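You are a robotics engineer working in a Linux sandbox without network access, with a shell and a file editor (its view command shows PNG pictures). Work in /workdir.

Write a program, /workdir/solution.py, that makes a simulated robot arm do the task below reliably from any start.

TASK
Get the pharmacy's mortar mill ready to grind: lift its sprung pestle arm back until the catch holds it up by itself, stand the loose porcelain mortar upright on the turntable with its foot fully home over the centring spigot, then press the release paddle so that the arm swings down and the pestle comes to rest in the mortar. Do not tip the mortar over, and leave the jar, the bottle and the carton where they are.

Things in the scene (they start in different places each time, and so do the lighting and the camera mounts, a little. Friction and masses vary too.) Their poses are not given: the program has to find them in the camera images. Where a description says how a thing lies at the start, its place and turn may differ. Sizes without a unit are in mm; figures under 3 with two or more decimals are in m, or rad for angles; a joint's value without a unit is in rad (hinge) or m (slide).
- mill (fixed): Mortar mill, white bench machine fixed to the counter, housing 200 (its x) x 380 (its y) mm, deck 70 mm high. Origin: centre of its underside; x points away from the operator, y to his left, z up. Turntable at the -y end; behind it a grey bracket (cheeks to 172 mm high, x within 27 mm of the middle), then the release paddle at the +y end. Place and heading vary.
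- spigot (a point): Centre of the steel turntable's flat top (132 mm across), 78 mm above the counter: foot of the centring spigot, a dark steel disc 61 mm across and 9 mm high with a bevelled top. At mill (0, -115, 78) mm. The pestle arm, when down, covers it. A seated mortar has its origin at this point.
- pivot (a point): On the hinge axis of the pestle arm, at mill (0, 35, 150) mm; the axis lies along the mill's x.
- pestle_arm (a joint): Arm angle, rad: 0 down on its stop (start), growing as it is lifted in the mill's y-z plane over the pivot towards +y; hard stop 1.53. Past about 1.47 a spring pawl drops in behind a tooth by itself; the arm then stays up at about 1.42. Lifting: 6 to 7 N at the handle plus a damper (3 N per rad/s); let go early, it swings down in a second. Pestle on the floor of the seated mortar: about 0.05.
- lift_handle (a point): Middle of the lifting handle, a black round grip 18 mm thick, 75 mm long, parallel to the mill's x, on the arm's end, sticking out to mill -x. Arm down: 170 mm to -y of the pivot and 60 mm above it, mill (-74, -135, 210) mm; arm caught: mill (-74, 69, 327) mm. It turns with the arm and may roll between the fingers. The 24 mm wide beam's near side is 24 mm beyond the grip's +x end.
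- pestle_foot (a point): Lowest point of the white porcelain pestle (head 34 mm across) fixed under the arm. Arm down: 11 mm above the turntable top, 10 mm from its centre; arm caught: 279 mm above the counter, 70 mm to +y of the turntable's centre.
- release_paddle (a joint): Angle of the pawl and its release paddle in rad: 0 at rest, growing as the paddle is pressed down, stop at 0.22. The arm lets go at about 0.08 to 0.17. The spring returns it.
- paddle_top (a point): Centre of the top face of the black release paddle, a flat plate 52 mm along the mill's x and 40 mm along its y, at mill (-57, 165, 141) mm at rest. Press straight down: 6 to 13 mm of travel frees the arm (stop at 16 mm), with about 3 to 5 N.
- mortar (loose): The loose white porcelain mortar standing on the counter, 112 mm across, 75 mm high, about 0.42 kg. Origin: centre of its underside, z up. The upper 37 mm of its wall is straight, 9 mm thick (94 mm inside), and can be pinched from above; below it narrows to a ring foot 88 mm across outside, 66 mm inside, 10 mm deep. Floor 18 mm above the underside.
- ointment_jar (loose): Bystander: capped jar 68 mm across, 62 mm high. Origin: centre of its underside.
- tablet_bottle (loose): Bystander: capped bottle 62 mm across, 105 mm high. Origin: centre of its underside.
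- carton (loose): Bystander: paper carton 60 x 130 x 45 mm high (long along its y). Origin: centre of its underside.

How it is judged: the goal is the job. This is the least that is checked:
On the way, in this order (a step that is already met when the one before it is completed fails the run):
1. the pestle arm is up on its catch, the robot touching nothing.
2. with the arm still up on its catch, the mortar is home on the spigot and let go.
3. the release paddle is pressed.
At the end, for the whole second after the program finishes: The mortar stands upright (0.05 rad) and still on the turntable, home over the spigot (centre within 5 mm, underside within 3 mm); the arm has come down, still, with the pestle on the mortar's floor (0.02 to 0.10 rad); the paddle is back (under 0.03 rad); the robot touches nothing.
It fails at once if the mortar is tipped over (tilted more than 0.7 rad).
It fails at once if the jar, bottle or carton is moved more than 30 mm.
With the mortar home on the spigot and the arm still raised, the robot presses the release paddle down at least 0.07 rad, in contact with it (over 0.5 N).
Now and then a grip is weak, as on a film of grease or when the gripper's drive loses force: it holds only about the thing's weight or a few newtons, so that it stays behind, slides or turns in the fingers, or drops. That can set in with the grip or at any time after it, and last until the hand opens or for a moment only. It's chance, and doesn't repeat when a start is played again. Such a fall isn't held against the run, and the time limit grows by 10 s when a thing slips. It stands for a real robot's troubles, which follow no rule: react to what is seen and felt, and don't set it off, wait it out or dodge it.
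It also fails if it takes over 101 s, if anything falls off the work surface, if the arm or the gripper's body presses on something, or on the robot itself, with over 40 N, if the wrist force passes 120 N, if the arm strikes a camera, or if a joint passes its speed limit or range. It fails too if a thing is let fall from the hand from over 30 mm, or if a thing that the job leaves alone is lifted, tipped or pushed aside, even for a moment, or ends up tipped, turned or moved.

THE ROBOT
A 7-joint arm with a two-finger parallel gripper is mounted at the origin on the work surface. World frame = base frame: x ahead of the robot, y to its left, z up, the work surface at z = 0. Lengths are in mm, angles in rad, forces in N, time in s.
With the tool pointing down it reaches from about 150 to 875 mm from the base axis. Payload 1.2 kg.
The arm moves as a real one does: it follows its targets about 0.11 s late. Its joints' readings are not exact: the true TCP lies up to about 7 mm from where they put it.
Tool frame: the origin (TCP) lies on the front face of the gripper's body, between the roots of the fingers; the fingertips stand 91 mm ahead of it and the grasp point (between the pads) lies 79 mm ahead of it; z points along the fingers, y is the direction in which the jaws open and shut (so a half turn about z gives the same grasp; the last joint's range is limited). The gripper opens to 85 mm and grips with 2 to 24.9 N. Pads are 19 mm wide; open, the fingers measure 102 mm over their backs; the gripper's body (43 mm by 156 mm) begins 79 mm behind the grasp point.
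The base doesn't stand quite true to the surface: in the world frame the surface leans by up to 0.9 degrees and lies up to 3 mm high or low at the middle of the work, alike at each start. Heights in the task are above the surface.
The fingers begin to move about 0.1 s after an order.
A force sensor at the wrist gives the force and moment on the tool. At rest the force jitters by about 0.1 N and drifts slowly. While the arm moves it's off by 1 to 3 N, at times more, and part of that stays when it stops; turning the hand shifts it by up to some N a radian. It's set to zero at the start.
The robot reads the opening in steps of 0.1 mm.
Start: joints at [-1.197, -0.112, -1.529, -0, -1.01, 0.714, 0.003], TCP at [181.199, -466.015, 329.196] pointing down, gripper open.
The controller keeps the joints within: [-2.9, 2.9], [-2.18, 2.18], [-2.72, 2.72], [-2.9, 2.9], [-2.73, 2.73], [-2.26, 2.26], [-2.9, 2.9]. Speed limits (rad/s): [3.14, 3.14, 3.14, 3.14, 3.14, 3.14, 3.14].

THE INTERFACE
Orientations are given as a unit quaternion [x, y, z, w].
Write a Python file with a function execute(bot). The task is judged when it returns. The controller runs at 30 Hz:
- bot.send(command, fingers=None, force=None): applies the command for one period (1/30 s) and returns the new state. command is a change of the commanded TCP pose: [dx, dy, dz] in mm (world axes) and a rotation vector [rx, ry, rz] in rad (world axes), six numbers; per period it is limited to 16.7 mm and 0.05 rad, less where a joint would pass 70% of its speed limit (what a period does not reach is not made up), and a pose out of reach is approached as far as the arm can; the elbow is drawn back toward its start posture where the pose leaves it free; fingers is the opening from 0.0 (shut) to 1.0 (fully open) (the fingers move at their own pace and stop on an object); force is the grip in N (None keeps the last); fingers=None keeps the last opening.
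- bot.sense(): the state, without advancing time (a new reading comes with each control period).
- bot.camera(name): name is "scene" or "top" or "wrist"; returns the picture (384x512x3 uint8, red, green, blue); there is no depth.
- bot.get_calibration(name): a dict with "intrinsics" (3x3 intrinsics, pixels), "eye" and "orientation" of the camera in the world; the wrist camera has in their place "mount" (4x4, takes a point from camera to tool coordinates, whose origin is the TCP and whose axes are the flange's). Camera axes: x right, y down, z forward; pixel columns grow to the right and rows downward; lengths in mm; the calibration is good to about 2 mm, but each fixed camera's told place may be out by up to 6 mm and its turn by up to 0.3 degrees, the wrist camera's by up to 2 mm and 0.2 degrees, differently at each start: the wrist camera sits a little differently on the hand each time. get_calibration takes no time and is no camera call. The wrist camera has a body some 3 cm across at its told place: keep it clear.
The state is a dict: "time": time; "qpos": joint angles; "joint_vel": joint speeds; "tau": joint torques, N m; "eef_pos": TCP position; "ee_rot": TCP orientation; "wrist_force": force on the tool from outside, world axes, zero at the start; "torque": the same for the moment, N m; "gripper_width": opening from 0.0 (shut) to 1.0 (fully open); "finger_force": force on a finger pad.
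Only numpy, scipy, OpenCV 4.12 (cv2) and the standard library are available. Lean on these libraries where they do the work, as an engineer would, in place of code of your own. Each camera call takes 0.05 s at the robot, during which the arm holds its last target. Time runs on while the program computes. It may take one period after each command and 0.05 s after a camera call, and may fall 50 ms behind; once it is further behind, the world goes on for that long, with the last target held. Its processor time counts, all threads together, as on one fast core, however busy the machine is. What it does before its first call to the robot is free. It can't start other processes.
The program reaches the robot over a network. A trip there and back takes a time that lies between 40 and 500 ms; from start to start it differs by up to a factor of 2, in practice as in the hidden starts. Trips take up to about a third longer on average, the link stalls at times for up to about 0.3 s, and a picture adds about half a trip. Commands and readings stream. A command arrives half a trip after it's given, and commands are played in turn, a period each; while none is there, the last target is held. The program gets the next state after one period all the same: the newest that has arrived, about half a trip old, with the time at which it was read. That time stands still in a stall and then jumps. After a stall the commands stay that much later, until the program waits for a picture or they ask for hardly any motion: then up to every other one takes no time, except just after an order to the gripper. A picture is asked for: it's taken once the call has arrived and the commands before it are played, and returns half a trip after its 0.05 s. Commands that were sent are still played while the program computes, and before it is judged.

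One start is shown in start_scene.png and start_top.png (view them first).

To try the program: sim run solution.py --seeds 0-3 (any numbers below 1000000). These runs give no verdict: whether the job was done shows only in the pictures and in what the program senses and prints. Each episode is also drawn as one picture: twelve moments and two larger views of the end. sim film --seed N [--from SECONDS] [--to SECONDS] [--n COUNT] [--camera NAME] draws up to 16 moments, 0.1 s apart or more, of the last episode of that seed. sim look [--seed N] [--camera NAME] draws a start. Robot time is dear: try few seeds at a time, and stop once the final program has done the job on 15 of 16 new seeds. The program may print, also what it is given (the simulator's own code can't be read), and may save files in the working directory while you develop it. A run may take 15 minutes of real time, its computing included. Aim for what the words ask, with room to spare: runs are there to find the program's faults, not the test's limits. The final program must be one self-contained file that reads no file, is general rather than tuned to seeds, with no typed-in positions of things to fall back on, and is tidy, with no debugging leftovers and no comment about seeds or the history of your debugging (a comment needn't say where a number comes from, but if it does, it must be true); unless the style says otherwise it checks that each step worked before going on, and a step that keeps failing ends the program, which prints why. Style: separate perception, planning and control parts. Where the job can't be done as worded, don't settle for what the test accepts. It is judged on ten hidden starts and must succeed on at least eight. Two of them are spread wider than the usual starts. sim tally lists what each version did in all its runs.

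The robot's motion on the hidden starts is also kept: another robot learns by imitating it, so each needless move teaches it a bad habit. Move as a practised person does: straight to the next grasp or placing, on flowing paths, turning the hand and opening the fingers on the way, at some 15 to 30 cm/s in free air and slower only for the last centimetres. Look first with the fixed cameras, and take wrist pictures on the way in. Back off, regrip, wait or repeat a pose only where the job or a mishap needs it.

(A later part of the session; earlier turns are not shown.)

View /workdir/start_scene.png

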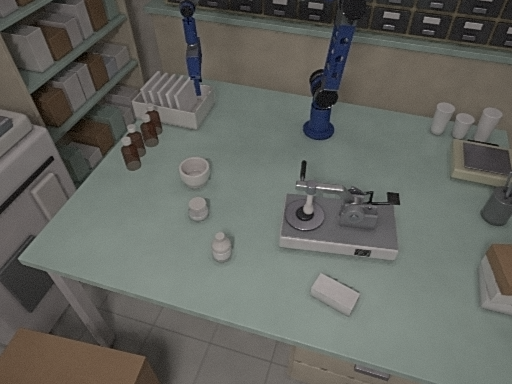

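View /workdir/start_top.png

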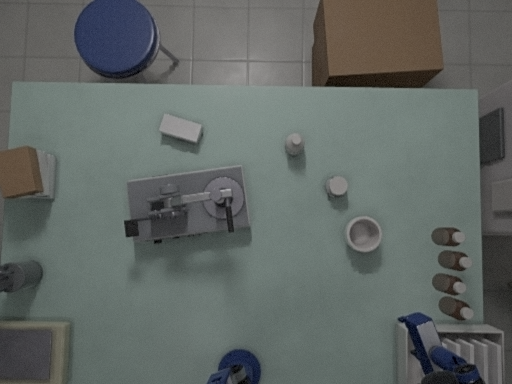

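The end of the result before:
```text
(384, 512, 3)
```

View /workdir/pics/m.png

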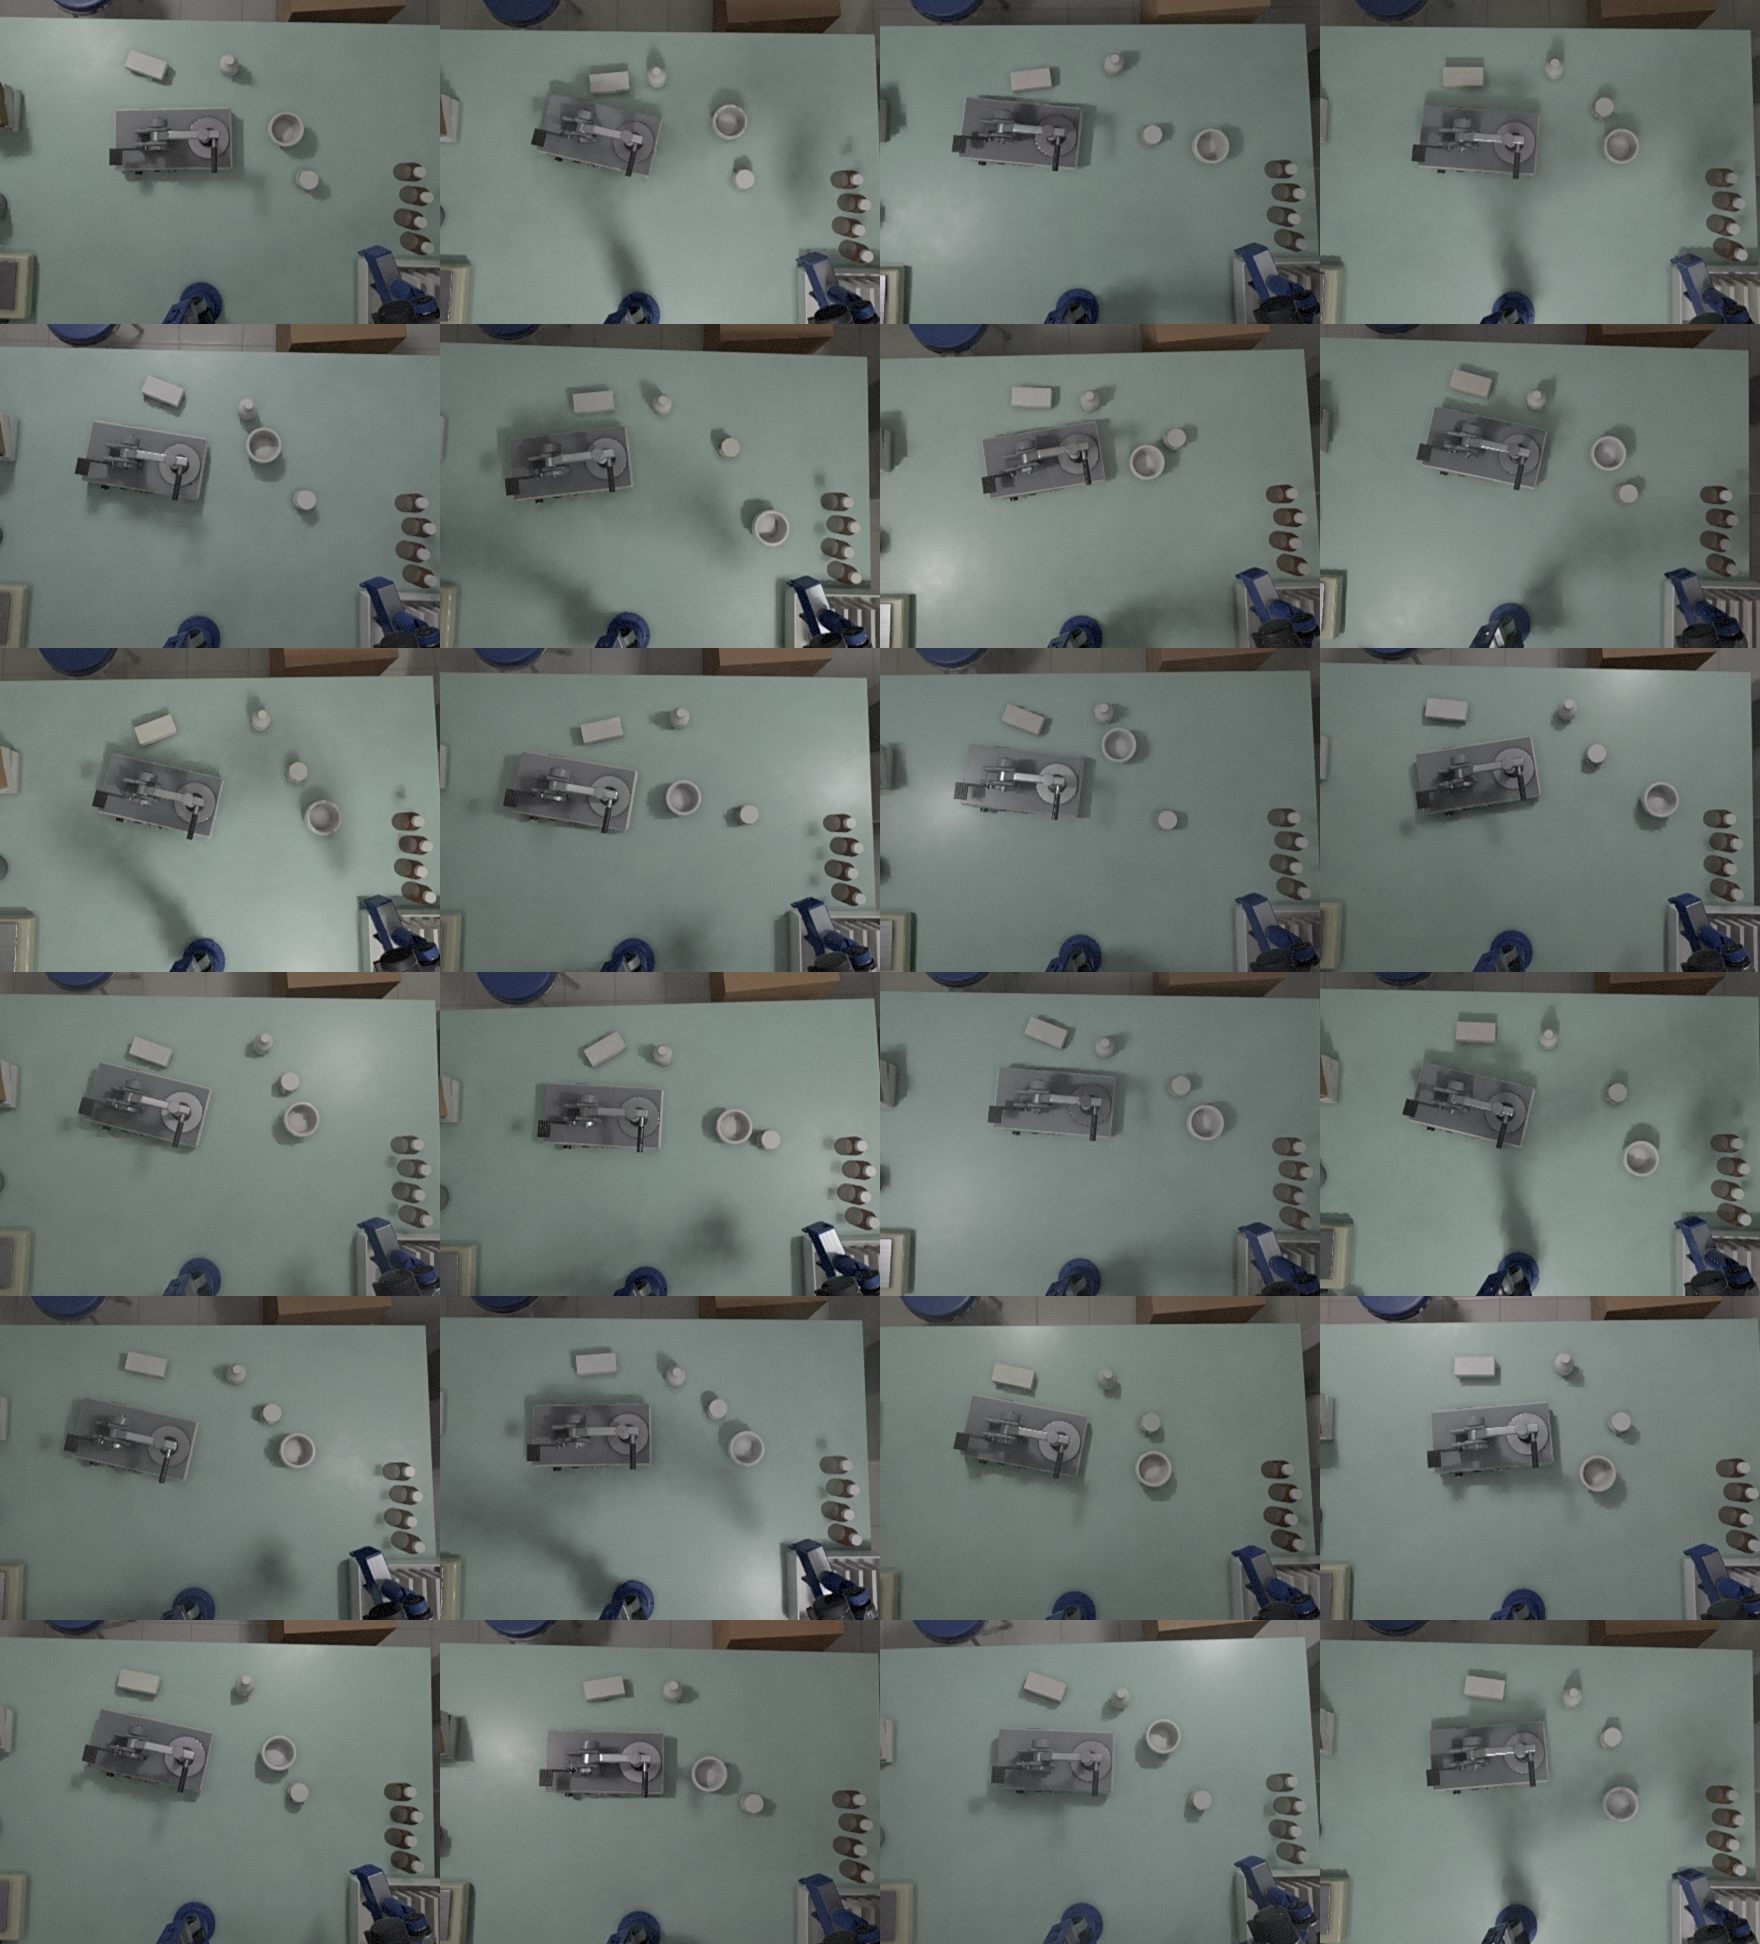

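```bash
cd /workdir; python3 -c "
import cv2,numpy as np
out=[]
for s in (5,9,13,14,20,24):
    i=cv2.imread(f'looks/top{s}.png').astype(np.float32); i=cv2.GaussianBlur(i,(0,0),0.8)
    g=(i[...,1]-i[...,2])/(i.mean(2)+30)
    out.append(np.clip(g*900+60,0,255).astype(np.uint8))
    print(np.median(g[150:300,100:400]))
cv2.imwrite('pics/m.png',np.vstack([np.hstack(out[:3]),np.hstack(out[3:])]))"
```

View /workdir/pics/m.png

```text
0.08552624
0.07283464
0.08131778
0.07957457
0.07477482
0.07179653
```

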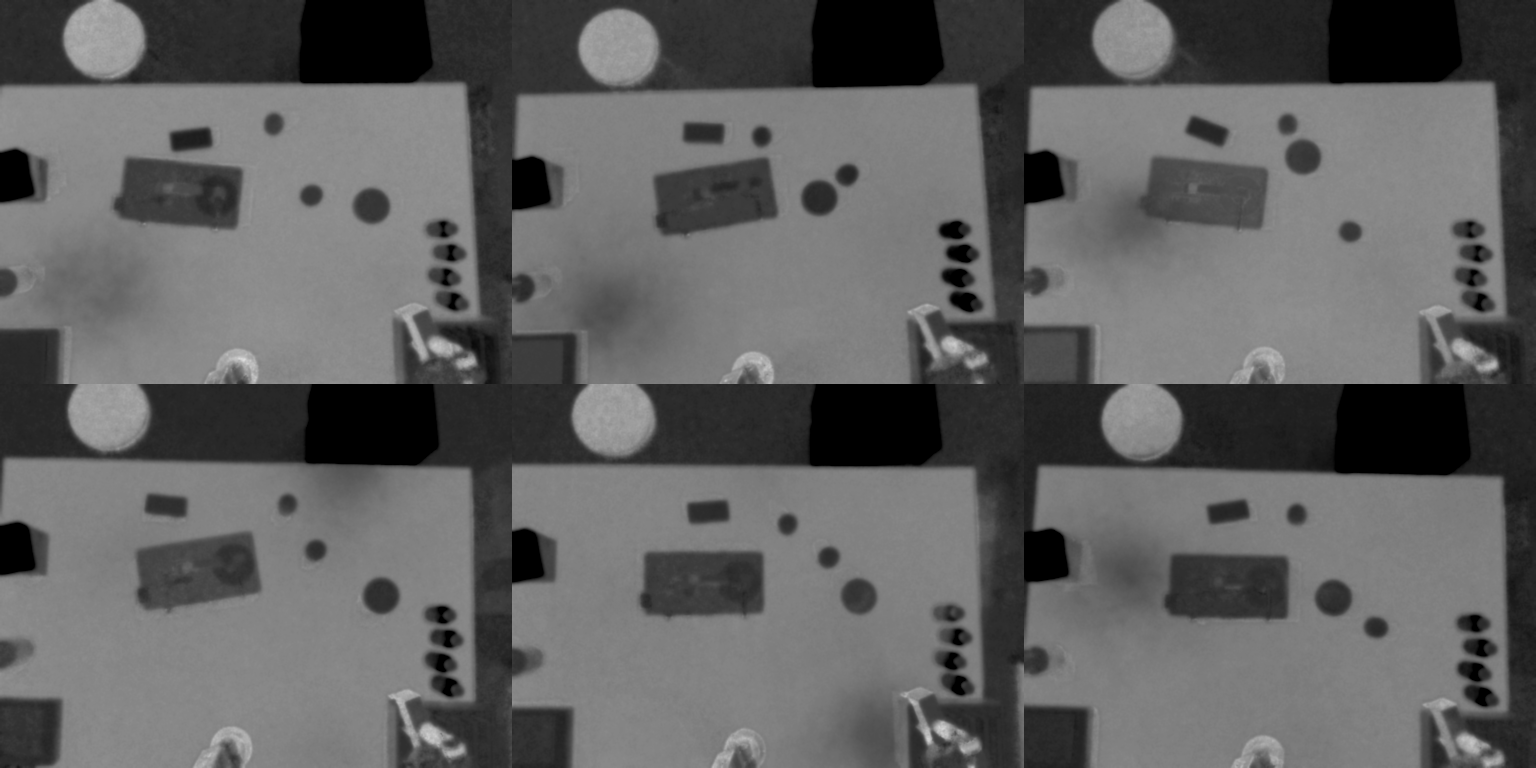

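```bash
cd /workdir; cat > dev/core0.py <<'E'
import numpy as np, cv2
from scipy.spatial.transform import Rotation as Rot
DT=1/30; GRASP=79.
class View:
    def __init__(s,img,K,R,eye):
        s.K,s.R,s.eye=K,R,eye
        f=img.astype(np.float32); s.grey=f.mean(2)
        s.green=cv2.GaussianBlur((f[...,1]-f[...,0])/(s.grey+30),(0,0),0.8)
    def project(s,p):
        c=(p-s.eye)@s.R; return c[...,:2]/c[...,2:]*s.K[[0,1],[0,1]]+s.K[:2,2]
    def plan(s,ch,z,cell,x0=100,y0=-750,x1=950,y1=600):
        X,Y=np.meshgrid(np.arange(x0,x1,cell),np.arange(y0,y1,cell),indexing='ij')
        uv=s.project(np.dstack([X,Y,np.full(X.shape,z)])).astype(np.float32)
        return cv2.remap(ch,uv,None,cv2.INTER_LINEAR,borderMode=cv2.BORDER_REPLICATE),np.dstack([X,Y])
def fixed(img,c): return View(img,c['intrinsics'],Rot.from_quat(c['orientation']).as_matrix(),c['eye'])
def coarse(v):
    solid=np.clip(1.5-v.green/np.median(v.green[130:300,100:400])*2,0,1).astype(np.float32)
    m,xy=v.plan(solid,70,5.)
    g=np.arange(-48,49)*5.; X,Y=np.meshgrid(g,g,indexing='ij'); best=(-1,)
    for h in np.arange(-1.5,1.5,.04):
        u,w=X*np.cos(h)+Y*np.sin(h),-X*np.sin(h)+Y*np.cos(h)
        d=np.maximum(abs(u)-100,abs(w)-190)
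        a=(d<0)&(d>-25); b=(d>0)&(d<25)
        r=cv2.filter2D(m,-1,(a/a.sum()-b/b.sum()).astype(np.float32)); i=np.unravel_index(r.argmax(),r.shape)
        if r[i]>best[0]: best=(r[i],xy[i],h)
    m,xy=v.plan(solid,75,3.); g=np.arange(-25,26)*3.; d=np.hypot(*np.meshgrid(g,g))
    a=(d<56)&(d>35); b=(d>58)&(d<72)
    r=cv2.filter2D(m,-1,(a/a.sum()-b/b.sum()).astype(np.float32)); i=np.unravel_index(r.argmax(),r.shape)
    return best,(r[i],xy[i])
R0=Rot.from_matrix(np.diag([-1.,1,-1]))
def att(q): return Rot.from_euler('xz',[q[4],q[3]])*R0
class Arm:
    def __init__(s,bot):
        s.bot=bot; s.s=bot.sense(); R=Rot.from_quat(s.s['ee_rot'])
        e=(R*R0.inv()).as_euler('xyz'); s.q=np.r_[s.s['eef_pos']+R.apply([0,0,GRASP]),e[2],0.]
    def step(s,q,f=None):
        a,b=att(s.q),att(q)
        d=q[:3]-b.apply([0,0,GRASP])-s.q[:3]+a.apply([0,0,GRASP])
        s.s=s.bot.send(np.r_[d,(b*a.inv()).as_rotvec()],f); s.q=q
    def move(s,*legs,f=None):
        P=[s.q]; T=[0]
        for p,v in legs:
            p=np.array(p,float); T.append(T[-1]+max(np.linalg.norm(p[:3]-P[-1][:3])/v,np.abs(p[3:]-P[-1][3:]).max()/1.0,DT)); P.append(p)
        k=np.hanning(15); k/=k.sum(); t=np.arange(-13,T[-1]/DT+14)*DT
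        for q in np.array([np.convolve(np.interp(t,T,c),k,'valid') for c in np.array(P).T]).T: s.step(q,f)
E
cat > dev/rec.py <<'E'
import pickle,os,time,numpy as np
class Rec:
    def __init__(s,bot): s.b=bot; s.log=[]; s.pics=[]; s.cal={n:bot.get_calibration(n) for n in ('top','scene','wrist')}
    def send(s,c,fingers=None,force=None):
        r=s.b.send(c,fingers,force); s.log.append(dict(r,cmd=np.array(c),fingers=fingers,force=force)); return r
    def sense(s): return s.b.sense()
    def get_calibration(s,n): return s.b.get_calibration(n)
    def camera(s,n):
        i=s.b.camera(n); s.pics.append((n,i,s.b.sense(),len(s.log))); return i
    def save(s):
        os.makedirs('/workdir/runs',exist_ok=True); k=len(os.listdir('/workdir/runs'))
        key='%03d_%d'%(k,abs(s.cal['top']['eye'][0])*100%10000)
        pickle.dump(dict(log=s.log,pics=s.pics,cal=s.cal),open('/workdir/runs/%s.pkl'%key,'wb')); print('saved',key)
E
cat dev/core0.py dev/rec.py > dev/t1.py; cat >> dev/t1.py <<'E'
def execute(bot):
    b=Rec(bot)
    try:
        v=fixed(b.camera('top'),b.get_calibration('top')); (sc,c,h),(s2,m)=coarse(v); print(sc,c,h,s2,m)
        M=lambda x,y,z,yaw=0,lean=0: np.r_[np.r_[c,0]+Rot.from_euler('z',h).apply([x,y,z]),h+yaw,lean]
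        a=Arm(b)
        def shot():
            b.camera('wrist')
            for i in range(8): a.step(a.q)
            b.camera('wrist')
        a.move((M(-74,-135-45,210+70,0,.6),250),f=.55); shot()
        a.move((M(-74,-135,210+80,0,0),250)); shot()
        a.move((M(-74,-135,210+80,0,.8),250),(M(-74,100,360,0,-.8),150)); shot(); b.camera('scene')
        a.move((M(-57,165,260,1.57),250),f=0); shot()
        a.move((M(-57,0,300,0),250),(M(0,-240,270),250),(np.r_[m+[0,-51],140,0,0],250),f=.4); shot(); b.camera('scene')
    finally: b.save()
E
sim run dev/t1.py --seeds 0
```

```text
seed 0: ran (17.98 s, 0.19 s of it while the program computed)
  peaks (forces smoothed over 0.04 s; joint_speed as a share of its limit): {'wrist_N': 1.58, 'joint_speed': 0.39}
  printed:
    0.86438787 [565. 105.] -0.2599999999999989 0.93111306 [ 664. -216.]
    saved 000_3915
seed 0 drawn, picture: /workdir/pics/film_3_0.png
1 run
```

```bash
cd /workdir; cat > dev/show.py <<'E'
import pickle,cv2,numpy as np,sys,glob
def load(k): return pickle.load(open(glob.glob(f'/workdir/runs/{int(k):03d}*')[0],'rb'))
if __name__=='__main__':
    d=load(sys.argv[1]); idx=[int(a) for a in sys.argv[2:]] or range(len(d['pics']))
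    ims=[cv2.resize(d['pics'][i][1][...,::-1],None,fx=1.5,fy=1.5,interpolation=cv2.INTER_CUBIC) for i in idx]
    while len(ims)%2: ims.append(ims[0]*0)
    cv2.imwrite('/workdir/pics/m.png',np.vstack([np.hstack(ims[i:i+2]) for i in range(0,len(ims),2)]))
    for n,i,s,k in d['pics']: print(n,k,round(s['time'],3),s['eef_pos'].round(1))
E
python3 dev/show.py 0 1 3 6 8 10 12
```

View /workdir/pics/m.png

View /workdir/pics/film_3_0.png

```text
top 0 0.158 [ 180.8 -465.3  326.9]
wrist 73 3.0 [435.5 -93.2 346.9]
wrist 81 3.467 [435.8 -95.7 347.5]
wrist 112 4.725 [458.7  -3.7 371.5]
wrist 120 5.183 [459.2  -8.9 371.6]
wrist 207 8.3 [532.7 276.4 416.6]
wrist 215 8.767 [535.4 272.9 418.1]
scene 215 8.975 [535.2 273.4 418.1]
wrist 276 11.242 [550.8 277.8 340.8]
wrist 284 11.717 [552.6 277.7 341.2]
wrist 404 15.925 [ 663.7 -268.1  221.3]
wrist 412 16.4 [ 664.3 -268.5  221.5]
scene 412 16.633 [ 664.2 -268.5  221.3]
```

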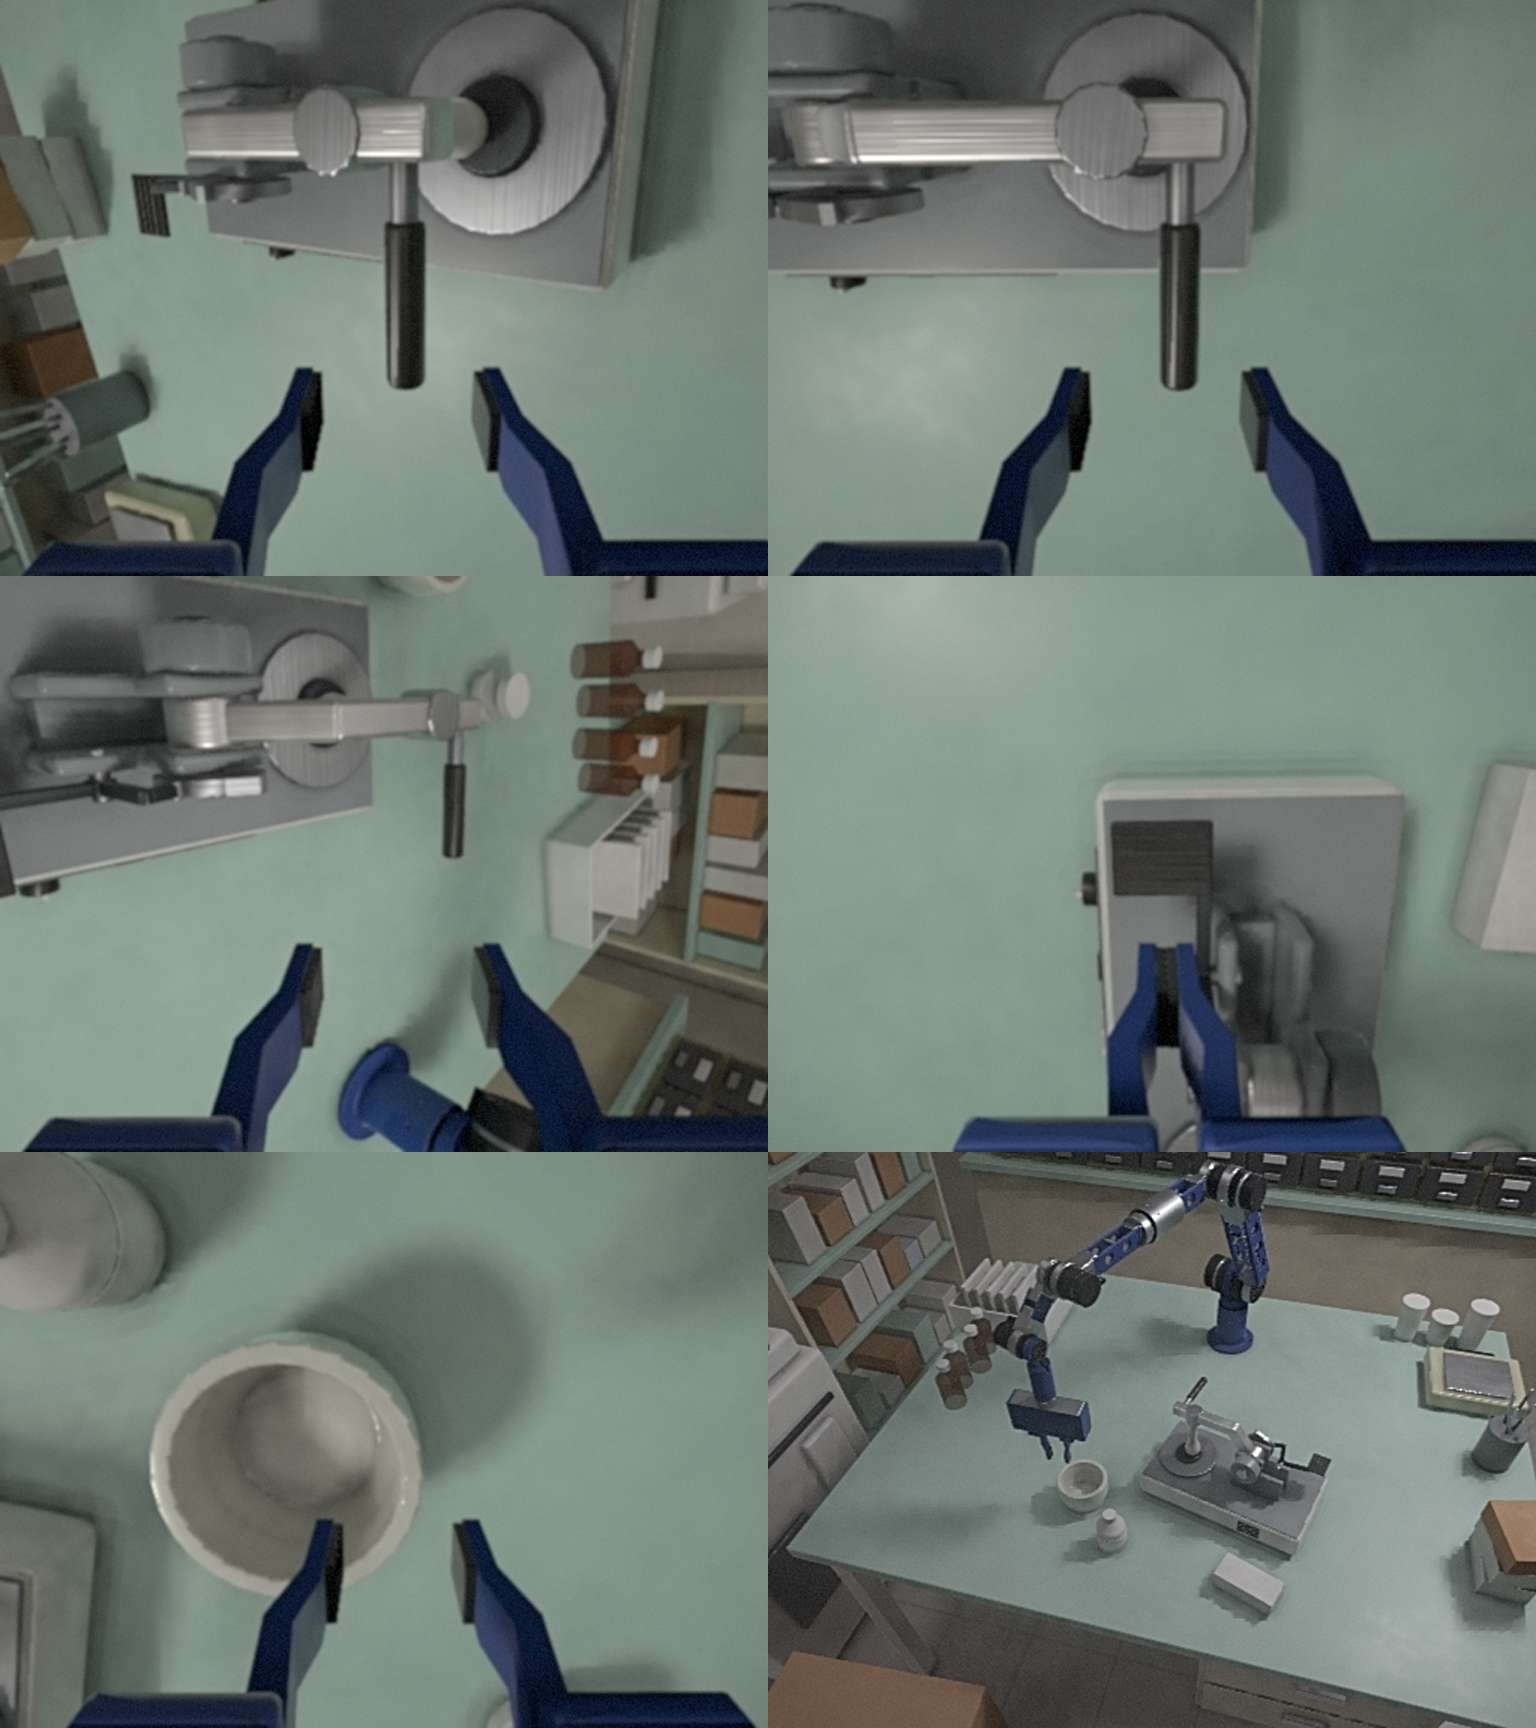

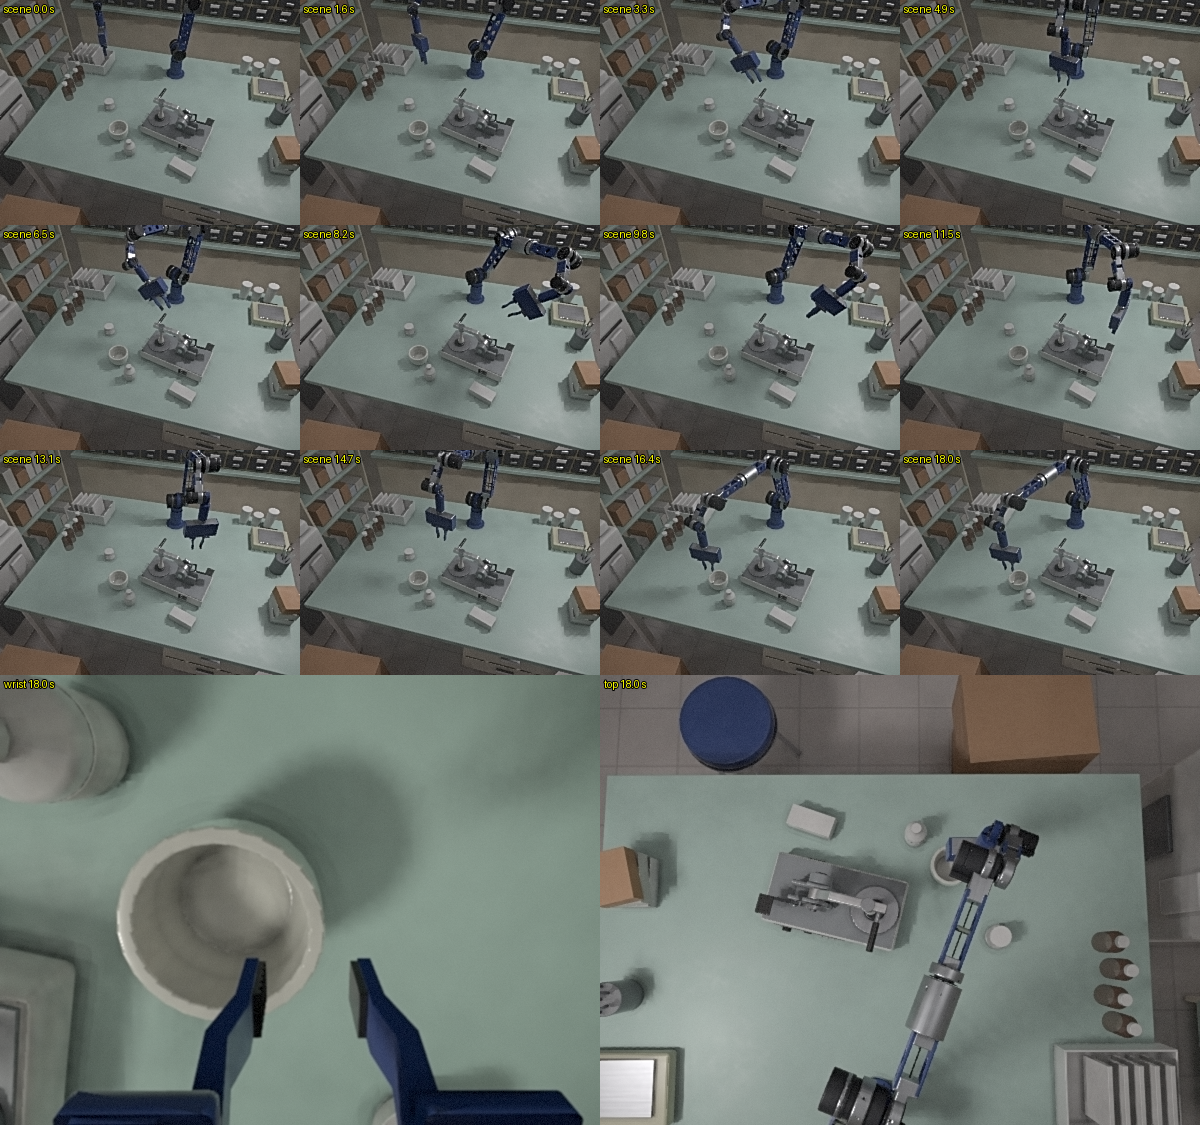

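```bash
cd /workdir; python3 -c "import matplotlib" ; cat > dev/lg.py <<'E'
import sys; sys.path.insert(0,'/workdir/dev')
from show import *
from scipy.spatial.transform import Rotation as Rot
np.set_printoptions(precision=2,suppress=True,linewidth=220)
d=load(sys.argv[1]); a,b,st=[float(x) for x in sys.argv[2:5]]
L=d['log']; s0=d['pics'][0][2]; p=s0['eef_pos'].copy(); R=Rot.from_quat(s0['ee_rot'])
for i,s in enumerate(L):
    p=p+s['cmd'][:3]; R=Rot.from_rotvec(s['cmd'][3:])*R
    if a<=s['time']<=b and i%st==0:
        Rm=Rot.from_quat(s['ee_rot']); g=s['eef_pos']+Rm.apply([0,0,79])
        print(i,'%.2f'%s['time'],g.round(1),'e',(g-p-R.apply([0,0,79])).round(1),((Rm*R.inv()).as_rotvec()*1000).round(0),'F',s['wrist_force'].round(1),'T',Rm.inv().apply(s['torque']),'w %.1f %.1f'%(s['gripper_width']*85,s['finger_force']), s['qpos'] if len(sys.argv)>5 else '')
E
python3 dev/lg.py 0 0 20 6 q;  python3 dev/lg.py 0 4.2 5.4 1
```

```text
0 0.38 [ 180.8 -464.8  247.9] e [-0.  0.  0.] [ 0.  0. -0.] F [-0.1 -0.2  0.3] T [ 0.01 -0.02  0.  ] w 85.0 0.0 [-1.2  -0.11 -1.53  0.   -1.02  0.71  0.  ]
6 0.59 [ 180.8 -464.8  247.9] e [-4.6 -7.2 -0.6] [ -4.  10. -16.] F [-0.2  0.  -0.3] T [ 0.   -0.01  0.01] w 82.8 0.0 [-1.2  -0.11 -1.53  0.   -1.02  0.71  0.  ]
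12 0.78 [ 185.  -461.1  251.2] e [-22.8 -38.3   0.1] [-28.  45. -84.] F [-1.3 -0.6  0.3] T [ 0.05 -0.04 -0.  ] w 60.1 0.0 [-1.2  -0.12 -1.53  0.01 -1.02  0.71 -0.  ]
18 0.98 [ 206.6 -427.1  254.2] e [-28.1 -46.3  -0.2] [ -38.   55. -102.] F [-1.1 -0.5 -0.7] T [0.04 0.01 0.01] w 47.1 0.0 [-1.17 -0.17 -1.57  0.06 -1.04  0.7  -0.04]
24 1.18 [ 233.2 -385.1  257.4] e [-28.4 -46.2  -0.3] [-46.  53. -99.] F [-0.6 -0.2  0.2] T [0.06 0.03 0.02] w 46.8 0.0 [-1.13 -0.23 -1.62  0.12 -1.07  0.7  -0.09]
30 1.38 [ 257.8 -345.6  260.4] e [-30.7 -48.7  -0.6] [ -55.   52. -102.] F [-1.6  0.9 -0.5] T [0.13 0.03 0.01] w 46.8 0.0 [-1.09 -0.27 -1.65  0.17 -1.09  0.7  -0.13]
36 1.58 [ 286.1 -302.3  263.6] e [-29.3 -47.3  -0.6] [-60.  44. -96.] F [-2.   0.7  0.9] T [0.16 0.06 0.01] w 46.8 0.0 [-1.04 -0.31 -1.68  0.24 -1.12  0.7  -0.16]
42 1.78 [ 313.4 -260.1  266.8] e [-28.9 -47.2  -0.7] [-63.  38. -98.] F [-4.2  0.3  0.5] T [0.2  0.07 0.01] w 46.8 0.0 [-0.98 -0.33 -1.69  0.3  -1.13  0.7  -0.19]
48 1.98 [ 340.7 -218.   269.7] e [-28.5 -47.   -1. ] [-65.  31. -99.] F [-3.1 -0.9  0.7] T [0.24 0.08 0.02] w 46.8 0.0 [-0.92 -0.33 -1.7   0.36 -1.14  0.71 -0.2 ]
54 2.17 [ 366.4 -177.7  274. ] e [-29.7 -48.6  -0.1] [ -73.   24. -104.] F [-4.6 -0.6  1.2] T [0.27 0.11 0.02] w 46.8 0.0 [-0.85 -0.32 -1.71  0.41 -1.15  0.71 -0.22]
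60 2.39 [ 393.9 -130.8  274.5] e [-29.1 -43.6  -2.7] [-66.  20. -95.] F [-4.6 -1.4  0.5] T [0.3  0.14 0.03] w 46.8 0.0 [-0.77 -0.3  -1.71  0.47 -1.15  0.72 -0.23]
66 2.58 [419.6 -90.8 277.1] e [-24.  -35.5  -2.6] [-56.  12. -77.] F [-4.6 -1.1  1.6] T [0.31 0.13 0.02] w 46.8 0.0 [-0.7  -0.26 -1.69  0.53 -1.14  0.73 -0.24]
72 2.78 [440.7 -54.9 280. ] e [-6.1 -4.7 -0.1] [-15.  -1.  -9.] F [-4.2 -0.5  0.7] T [0.28 0.19 0.03] w 46.8 0.0 [-0.63 -0.21 -1.67  0.57 -1.13  0.74 -0.24]
78 3.18 [447.3 -51.4 282.2] e [ 0.5 -1.2  2. ] [-5. -6. -2.] F [-4.8 -1.8  1.3] T [0.35 0.14 0.03] w 46.8 0.0 [-0.62 -0.2  -1.66  0.58 -1.13  0.74 -0.24]
84 3.60 [447.4 -52.6 282.3] e [ 0.6 -2.7  2.1] [-0. -7. -5.] F [-5.4 -1.4  1.5] T [0.33 0.16 0.04] w 46.8 0.0 [-0.62 -0.2  -1.66  0.58 -1.12  0.74 -0.24]
90 3.80 [447.6 -51.3 281.9] e [-1.1 -8.6  0.1] [ 93. -29.  -3.] F [-5.  -1.9  1.8] T [0.35 0.16 0.04] w 46.8 0.0 [-0.62 -0.2  -1.66  0.58 -1.12  0.74 -0.24]
96 4.00 [449.  -44.7 281.5] e [ -3.6 -16.2  -3.6] [193. -51.  -3.] F [-5.7 -1.4  1. ] T [0.33 0.16 0.03] w 46.8 0.0 [-0.53 -0.22 -1.64  0.5  -1.11  0.72 -0.17]
102 4.20 [452.3 -29.8 285.3] e [ -4.  -15.6  -3. ] [202. -52.   1.] F [-4.4 -2.   1.5] T [0.23 0.14 0.03] w 46.8 0.0 [-0.35 -0.24 -1.6   0.32 -1.1   0.71 -0.02]
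108 4.40 [455.9 -13.8 290.4] e [-2.3 -6.8  0.4] [111. -32.   5.] F [-5.6 -1.4  0.5] T [0.16 0.14 0.03] w 46.8 0.0 [-0.14 -0.23 -1.55  0.13 -1.09  0.72  0.15]
114 4.82 [458.8  -5.  292.4] e [0.5 1.7 2.4] [-1. -5.  6.] F [-4.9 -1.4 -0.4] T [0.08 0.14 0.03] w 46.8 0.0 [-0.01 -0.21 -1.52  0.   -1.09  0.74  0.24]
120 5.21 [459.2  -8.9 292.5] e [ 0.9 -2.2  2.5] [-4. -6. -1.] F [-5.  -1.7 -0.3] T [0.1  0.14 0.03] w 46.8 0.0 [-0.02 -0.2  -1.52  0.   -1.09  0.74  0.25]
126 5.42 [459.4  -8.9 292.6] e [ 1.  -2.1  2.6] [-37.   3.  -1.] F [-5.  -1.6 -0.2] T [0.09 0.14 0.04] w 46.8 0.0 [-0.02 -0.2  -1.52  0.   -1.09  0.74  0.24]
132 5.62 [460.7  -3.7 293.3] e [2.3 3.  3.3] [-159.   34.   11.] F [-5.2 -0.9  0.3] T [0.08 0.15 0.03] w 46.8 0.0 [-0.04 -0.21 -1.52  0.04 -1.08  0.73  0.22]
138 5.82 [460.   -6.6 292.9] e [1.6 0.1 2.8] [-208.   47.    9.] F [-4.9 -2.8  0.4] T [0.28 0.15 0.02] w 46.8 0.0 [-0.18 -0.23 -1.56  0.19 -1.08  0.72  0.11]
144 6.02 [460.3 -10.5 292.3] e [ 2.  -3.8  2.1] [-211.   48.   -2.] F [-5.  -0.8  1.4] T [0.24 0.15 0.03] w 46.8 0.0 [-0.36 -0.24 -1.61  0.39 -1.09  0.71 -0.02]
150 6.22 [460.  -10.9 292.9] e [ 0.4 -8.9  1.3] [-150.   29.   -3.] F [-5.1 -2.6  1.8] T [0.34 0.15 0.03] w 46.8 0.0 [-0.52 -0.23 -1.66  0.58 -1.1   0.72 -0.15]
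156 6.42 [461.1  -7.5 292.5] e [ -4.6 -28.6  -6.2] [ 94. -34.  -7.] F [-5.6 -2.3  1. ] T [0.41 0.15 0.03] w 46.8 0.0 [-0.6  -0.21 -1.7   0.69 -1.11  0.73 -0.21]
162 6.62 [464.9  15.7 295.4] e [ -8.2 -33.2 -11.8] [193. -48.  -5.] F [-5.1 -1.5  1.6] T [0.36 0.15 0.04] w 46.8 0.0 [-0.48 -0.23 -1.67  0.61 -1.1   0.71 -0.1 ]
168 6.82 [471.3  44.2 305.8] e [ -9.2 -32.4 -10. ] [197. -50.   0.] F [-4.5 -1.9  1. ] T [0.28 0.14 0.03] w 46.8 0.0 [-0.26 -0.24 -1.59  0.43 -1.08  0.7   0.09]
174 7.02 [477.7  72.  315.7] e [-10.2 -32.5  -8.6] [197. -49.   2.] F [-5.1 -1.6  0.9] T [0.2  0.15 0.03] w 46.8 0.0 [-0.03 -0.2  -1.49  0.22 -1.07  0.73  0.28]
180 7.22 [485.8 101.2 325.2] e [ -9.5 -31.   -7.6] [190. -47.   3.] F [-4.8 -1.8 -0. ] T [0.13 0.12 0.04] w 46.8 0.0 [ 0.19 -0.11 -1.38  0.02 -1.06  0.81  0.45]
186 7.42 [494.1 131.  333.4] e [ -8.6 -29.   -7.9] [203. -54.   5.] F [-5.9 -1.4 -0.4] T [-0.    0.15  0.04] w 46.8 0.0 [ 0.37  0.01 -1.26 -0.14 -1.06  0.91  0.57]
192 7.61 [501.6 156.9 341.5] e [ -8.4 -30.9  -8.3] [211. -58.   2.] F [-5.3 -1.8 -1.6] T [-0.1   0.14  0.05] w 46.8 0.0 [ 0.5   0.14 -1.14 -0.29 -1.06  1.03  0.65]
198 7.82 [510.1 185.  350.3] e [ -6.7 -27.8  -7.3] [184. -52.   2.] F [-4.8 -1.6 -1.8] T [-0.21  0.13  0.04] w 46.8 0.0 [ 0.62  0.29 -1.01 -0.44 -1.05  1.18  0.68]
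204 8.03 [516.3 214.  356.6] e [-2.4 -6.3 -3.2] [ 60. -19.  10.] F [-4.9 -2.4 -2.8] T [-0.34  0.11  0.04] w 46.8 0.0 [ 0.71  0.44 -0.89 -0.57 -1.03  1.33  0.66]
210 8.43 [519.3 219.6 362.5] e [ 0.6 -0.7  2.6] [-2. -4.  5.] F [-5.6 -3.  -2. ] T [-0.35  0.15  0.04] w 46.8 0.0 [ 0.73  0.49 -0.85 -0.63 -1.02  1.39  0.64]
216 9.03 [520.3 219.  362.7] e [ 1.6 -1.3  2.8] [-3. -4.  4.] F [-5.3 -3.  -1.8] T [-0.36  0.14  0.04] w 46.8 0.0 [ 0.73  0.49 -0.85 -0.63 -1.02  1.39  0.64]
222 9.24 [520.1 219.6 361.4] e [ 0.3 -2.7  5. ] [-31.   4. -46.] F [-5.3 -2.7 -2.1] T [-0.35  0.13  0.05] w 41.4 0.0 [ 0.73  0.49 -0.86 -0.63 -1.01  1.39  0.64]
228 9.43 [521.2 221.1 357.2] e [-2.4 -7.8 12.2] [ -98.   10. -175.] F [-5.3 -2.9 -1.3] T [-0.34  0.14  0.05] w 18.7 0.0 [ 0.74  0.46 -0.89 -0.62 -1.    1.36  0.62]
234 9.63 [523.2 227.9 348.8] e [-4.6 -8.4 16.5] [-117.   -8. -212.] F [-5.3 -4.  -1.1] T [-0.25  0.2   0.06] w 0.6 0.0 [ 0.75  0.36 -1.   -0.59 -0.99  1.24  0.53]
240 9.83 [525.9 237.4 336.9] e [-6.2 -6.3 17.3] [-122.  -33. -227.] F [-6.  -4.  -1.3] T [-0.24  0.21  0.07] w 0.4 0.0 [ 0.76  0.27 -1.1  -0.55 -0.96  1.12  0.42]
246 10.03 [529.2 245.4 324.5] e [-7.  -5.6 17.7] [-113.  -56. -227.] F [-6.1 -3.7 -2.2] T [-0.22  0.25  0.07] w 0.4 0.0 [ 0.75  0.18 -1.2  -0.49 -0.94  1.    0.26]
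252 10.23 [533.  252.7 311.8] e [-7.5 -5.6 17.7] [ -99.  -76. -227.] F [-7.4 -5.1 -0.9] T [-0.17  0.27  0.08] w 0.4 0.0 [ 0.7   0.11 -1.27 -0.4  -0.91  0.9   0.07]
258 10.43 [536.2 259.3 299. ] e [-8.6 -6.3 17.6] [ -84.  -91. -228.] F [-5.9 -6.6 -0.9] T [-0.15  0.3   0.08] w 0.4 0.0 [ 0.65  0.07 -1.31 -0.3  -0.89  0.84 -0.15]
264 10.62 [539.5 265.2 287.7] e [-9.5 -7.8 18.9] [ -66. -108. -237.] F [-5.7 -8.2  0.4] T [-0.11  0.33  0.09] w 0.4 0.0 [ 0.58  0.07 -1.32 -0.19 -0.88  0.81 -0.38]
270 10.83 [544.1 268.9 272.4] e [-7.6 -8.8 11.7] [ -35.  -76. -162.] F [-5.6 -9.9 -0.6] T [-0.04  0.37  0.1 ] w 0.4 0.0 [ 0.51  0.11 -1.29 -0.08 -0.87  0.83 -0.64]
276 11.28 [550.9 277.8 262. ] e [-1.  -0.3  2. ] [ 4. -4.  6.] F [-5.8 -9.4 -0.2] T [-0.1   0.34  0.11] w 0.4 0.0 [ 0.47  0.17 -1.24 -0.   -0.87  0.86 -0.85]
282 11.47 [551.9 277.9 262.4] e [-0.  -0.2  2.4] [ 5. -4.  5.] F [-5.2 -9.3 -0.6] T [-0.1   0.34  0.1 ] w 0.4 0.0 [ 0.47  0.18 -1.24 -0.   -0.87  0.86 -0.85]
288 11.89 [552.7 277.8 262.3] e [1.  0.8 2. ] [ 5. -4. 12.] F [-4.7 -9.5 -0.3] T [-0.08  0.33  0.1 ] w 0.4 0.0 [ 0.47  0.18 -1.24 -0.   -0.87  0.85 -0.84]
294 12.09 [552.7 276.9 262.1] e [ 4.4 12.5 -1.3] [  5.  -4. 123.] F [-4.8 -9.   0. ] T [-0.08  0.34  0.1 ] w 16.8 0.0 [ 0.47  0.18 -1.24  0.   -0.88  0.85 -0.83]
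300 12.29 [549.1 269.3 266.2] e [ 6.3 25.  -2.3] [  6.  -7. 208.] F [-5.9 -7.4 -0.5] T [-0.12  0.26  0.09] w 33.4 0.0 [ 0.46  0.16 -1.25  0.   -0.89  0.85 -0.73]
306 12.48 [545.4 248.2 271.4] e [ 8.  24.  -2.2] [  4.  -8. 219.] F [-6.3 -6.9  0.3] T [-0.03  0.31  0.09] w 34.0 0.0 [ 0.43  0.13 -1.27  0.   -0.9   0.84 -0.57]
312 12.68 [540.7 226.3 276.6] e [ 8.8 22.4 -2.1] [  3.  -9. 213.] F [-7.  -6.8 -0.3] T [-0.04  0.3   0.09] w 34.0 0.0 [ 0.4   0.1  -1.29  0.   -0.92  0.83 -0.39]
318 12.89 [535.2 204.8 282.1] e [ 8.7 21.1 -1.7] [  2.  -9. 201.] F [-7.  -5.8 -0.3] T [0.02 0.28 0.08] w 34.0 0.0 [ 0.37  0.06 -1.31  0.   -0.93  0.83 -0.21]
324 13.09 [529.8 184.4 287.3] e [ 8.7 20.9 -1.6] [  0.  -9. 201.] F [-6.3 -4.1 -0.5] T [0.05 0.25 0.06] w 34.0 0.0 [ 0.34  0.03 -1.33  0.   -0.95  0.83 -0.04]
330 13.29 [524.5 164.  292.5] e [ 8.7 20.7 -1.5] [ -1.  -9. 200.] F [-6.  -3.3 -0.7] T [0.06 0.22 0.05] w 34.0 0.0 [ 0.31  0.01 -1.35  0.   -0.96  0.82  0.13]
336 13.48 [519.3 144.5 297.4] e [ 8.5 24.2 -0.6] [ -3.  -9. 190.] F [-6.5 -1.8 -0.2] T [0.07 0.19 0.04] w 34.0 0.0 [ 0.27 -0.02 -1.36  0.   -0.98  0.82  0.29]
342 13.69 [513.9 121.7 301.7] e [ 5.5 42.9  6.7] [-3. -9. 64.] F [-4.8 -0.9  0.1] T [0.06 0.15 0.04] w 34.0 0.0 [ 0.24 -0.04 -1.37  0.   -0.99  0.82  0.43]
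348 13.89 [511.2  83.  299.2] e [ 4.1 53.8 10.2] [-3. -9.  5.] F [-5.1 -1.3 -0.5] T [0.05 0.17 0.03] w 34.0 0.0 [ 0.16 -0.07 -1.4   0.   -1.    0.81  0.42]
354 14.08 [510.2  35.  293.6] e [ 4.5 55.3 10.6] [-3. -9. -1.] F [-5.1 -0.9  1.2] T [0.07 0.15 0.04] w 34.0 0.0 [ 0.07 -0.09 -1.43  0.   -1.    0.79  0.33]
360 14.28 [509.  -16.9 287.5] e [ 4.6 53.  10.5] [-3. -8. -2.] F [-4.6 -1.4 -0.1] T [0.08 0.14 0.03] w 34.0 0.0 [-0.03 -0.09 -1.44  0.   -1.01  0.78  0.23]
366 14.48 [507.  -67.3 283.3] e [ 0.4 50.  14.5] [ -4. -11.  -7.] F [-5.1 -0.9  0.4] T [0.07 0.15 0.03] w 34.0 0.0 [-0.13 -0.09 -1.45  0.   -1.    0.77  0.13]
372 14.68 [ 506.5 -114.3  272.9] e [-23.6  36.6  24.9] [ -3.  -3. -40.] F [-5.5 -1.6  0. ] T [0.11 0.17 0.03] w 34.0 0.0 [-0.22 -0.06 -1.45  0.   -0.99  0.77  0.04]
378 14.88 [ 527.3 -149.2  252.7] e [-35.   29.8  30.8] [ -2.  -1. -63.] F [-5.7 -2.4 -0.8] T [0.08 0.14 0.03] w 34.0 0.0 [-0.27  0.01 -1.42  0.   -0.95  0.77 -0.05]
384 15.08 [ 560.2 -177.7  226.5] e [-34.3  29.4  30.6] [ -3.  -5. -61.] F [-6.  -0.7  0. ] T [0.08 0.18 0.02] w 34.0 0.0 [-0.31  0.11 -1.37  0.   -0.91  0.76 -0.13]
390 15.28 [ 592.7 -205.9  200.3] e [-33.9  29.3  30.5] [ -3.  -6. -58.] F [-5.3 -1.6 -0.2] T [0.08 0.17 0.03] w 34.0 0.0 [-0.33  0.21 -1.31  0.   -0.86  0.76 -0.21]
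396 15.47 [ 623.5 -232.7  175.4] e [-31.8  27.5  28.7] [ -2.  -6. -52.] F [-5.6 -2.5  0. ] T [0.09 0.19 0.04] w 34.0 0.0 [-0.36  0.32 -1.24  0.   -0.82  0.77 -0.29]
402 15.68 [ 652.4 -258.4  151. ] e [-11.   9.  11.] [ -2.  -6. -19.] F [-4.5 -2.9 -0.3] T [0.1  0.17 0.05] w 34.0 0.0 [-0.38  0.42 -1.17  0.   -0.77  0.78 -0.36]
408 16.09 [ 664.4 -268.4  143.1] e [ 0.9 -1.   3.1] [-3. -7.  1.] F [-5.9 -2.4  0.1] T [0.07 0.19 0.05] w 34.0 0.0 [-0.38  0.46 -1.13  0.   -0.76  0.79 -0.38]
102 4.20 [452.3 -29.8 285.3] e [ -4.  -15.6  -3. ] [202. -52.   1.] F [-4.4 -2.   1.5] T [0.23 0.14 0.03] w 46.8 0.0 
103 4.23 [452.9 -27.3 285.9] e [ -4.  -15.   -2.8] [196. -50.   1.] F [-4.9 -2.3  1. ] T [0.23 0.15 0.03] w 46.8 0.0 
104 4.27 [453.5 -24.8 286.6] e [ -3.8 -14.2  -2.5] [187. -49.   1.] F [-4.5 -2.1  0.5] T [0.21 0.12 0.04] w 46.8 0.0 
105 4.30 [453.9 -22.3 287.7] e [ -3.7 -13.1  -1.8] [173. -46.   2.] F [-4.7 -1.7  0.7] T [0.19 0.14 0.03] w 46.8 0.0 
106 4.34 [454.7 -19.  289. ] e [ -3.3 -10.8  -0.7] [147. -40.   3.] F [-5.3 -1.9  0. ] T [0.18 0.16 0.03] w 46.8 0.0 
107 4.37 [455.2 -16.9 289.7] e [-3.  -9.5 -0.2] [134. -37.   4.] F [-5.5 -1.4  0.1] T [0.17 0.14 0.04] w 46.8 0.0 
108 4.40 [455.9 -13.8 290.4] e [-2.3 -6.8  0.4] [111. -32.   5.] F [-5.6 -1.4  0.5] T [0.16 0.14 0.03] w 46.8 0.0 
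109 4.43 [456.7 -10.1 291. ] e [-1.6 -3.2  1. ] [ 88. -27.   7.] F [-5.3 -1.8  0. ] T [0.2  0.13 0.04] w 46.8 0.0 
110 4.47 [457.5  -5.  291.7] e [-0.9  1.7  1.7] [ 73. -22.  10.] F [-4.7  2.7  0.1] T [-0.16  0.19  0.04] w 46.8 0.0 
111 4.50 [457.8  -3.3 292.1] e [-0.5  3.4  2. ] [ 54. -17.  12.] F [-4.6  0.1  0.1] T [-0.    0.16  0.04] w 46.8 0.0 
112 4.74 [458.7  -3.6 292.5] e [0.4 3.2 2.5] [ 1. -6.  8.] F [-5.  -1.6 -0.1] T [0.08 0.14 0.04] w 46.8 0.0 
113 4.78 [458.8  -4.4 292.5] e [0.5 2.3 2.5] [-1. -5.  7.] F [-5.1 -1.6 -0.5] T [0.09 0.15 0.04] w 46.8 0.0 
114 4.82 [458.8  -5.  292.4] e [0.5 1.7 2.4] [-1. -5.  6.] F [-4.9 -1.4 -0.4] T [0.08 0.14 0.03] w 46.8 0.0 
115 4.85 [458.9  -5.5 292.4] e [0.5 1.2 2.4] [-2. -5.  5.] F [-4.8 -1.8 -0.4] T [0.08 0.14 0.04] w 46.8 0.0 
116 4.88 [458.9  -6.1 292.4] e [0.6 0.6 2.4] [-2. -5.  4.] F [-4.9 -1.5 -0.1] T [0.08 0.15 0.04] w 46.8 0.0 
117 4.92 [458.9  -6.7 292.4] e [0.6 0.  2.4] [-3. -5.  3.] F [-4.6 -1.1 -0.1] T [0.08 0.14 0.03] w 46.8 0.0 
118 4.95 [459.   -7.3 292.4] e [ 0.6 -0.6  2.4] [-3. -5.  2.] F [-4.8 -1.1 -0.4] T [0.07 0.15 0.04] w 46.8 0.0 
119 4.99 [459.   -8.1 292.4] e [ 0.7 -1.4  2.4] [-3. -6. -0.] F [-4.6 -1.5 -0.1] T [0.07 0.14 0.04] w 46.8 0.0 
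120 5.21 [459.2  -8.9 292.5] e [ 0.9 -2.2  2.5] [-4. -6. -1.] F [-5.  -1.7 -0.3] T [0.1  0.14 0.03] w 46.8 0.0 
121 5.25 [459.3  -9.  292.6] e [ 0.9 -2.3  2.5] [-4. -6. -1.] F [-5.2 -2.1 -0.2] T [0.09 0.14 0.03] w 46.8 0.0 
122 5.28 [459.3  -9.1 292.5] e [ 0.9 -2.3  2.5] [-5. -6. -2.] F [-4.8 -1.6 -0.3] T [0.08 0.14 0.03] w 46.8 0.0 
123 5.32 [459.3  -9.2 292.6] e [ 1.  -2.5  2.6] [-8. -5. -2.] F [-5.  -1.3 -0.3] T [0.06 0.14 0.05] w 46.8 0.0 
124 5.35 [459.3  -9.2 292.6] e [ 0.9 -2.5  2.6] [-14.  -3.  -2.] F [-4.9 -1.3  0.2] T [0.09 0.14 0.03] w 46.8 0.0 
125 5.39 [459.3  -8.9 292.6] e [ 1.  -2.2  2.6] [-24.  -1.  -1.] F [-5.1 -1.2 -0.2] T [0.07 0.14 0.04] w 46.8 0.0 
Traceback (most recent call last):
  File "<string>", line 1, in <module>
    import matplotlib
ModuleNotFoundError: No module named 'matplotlib'
```

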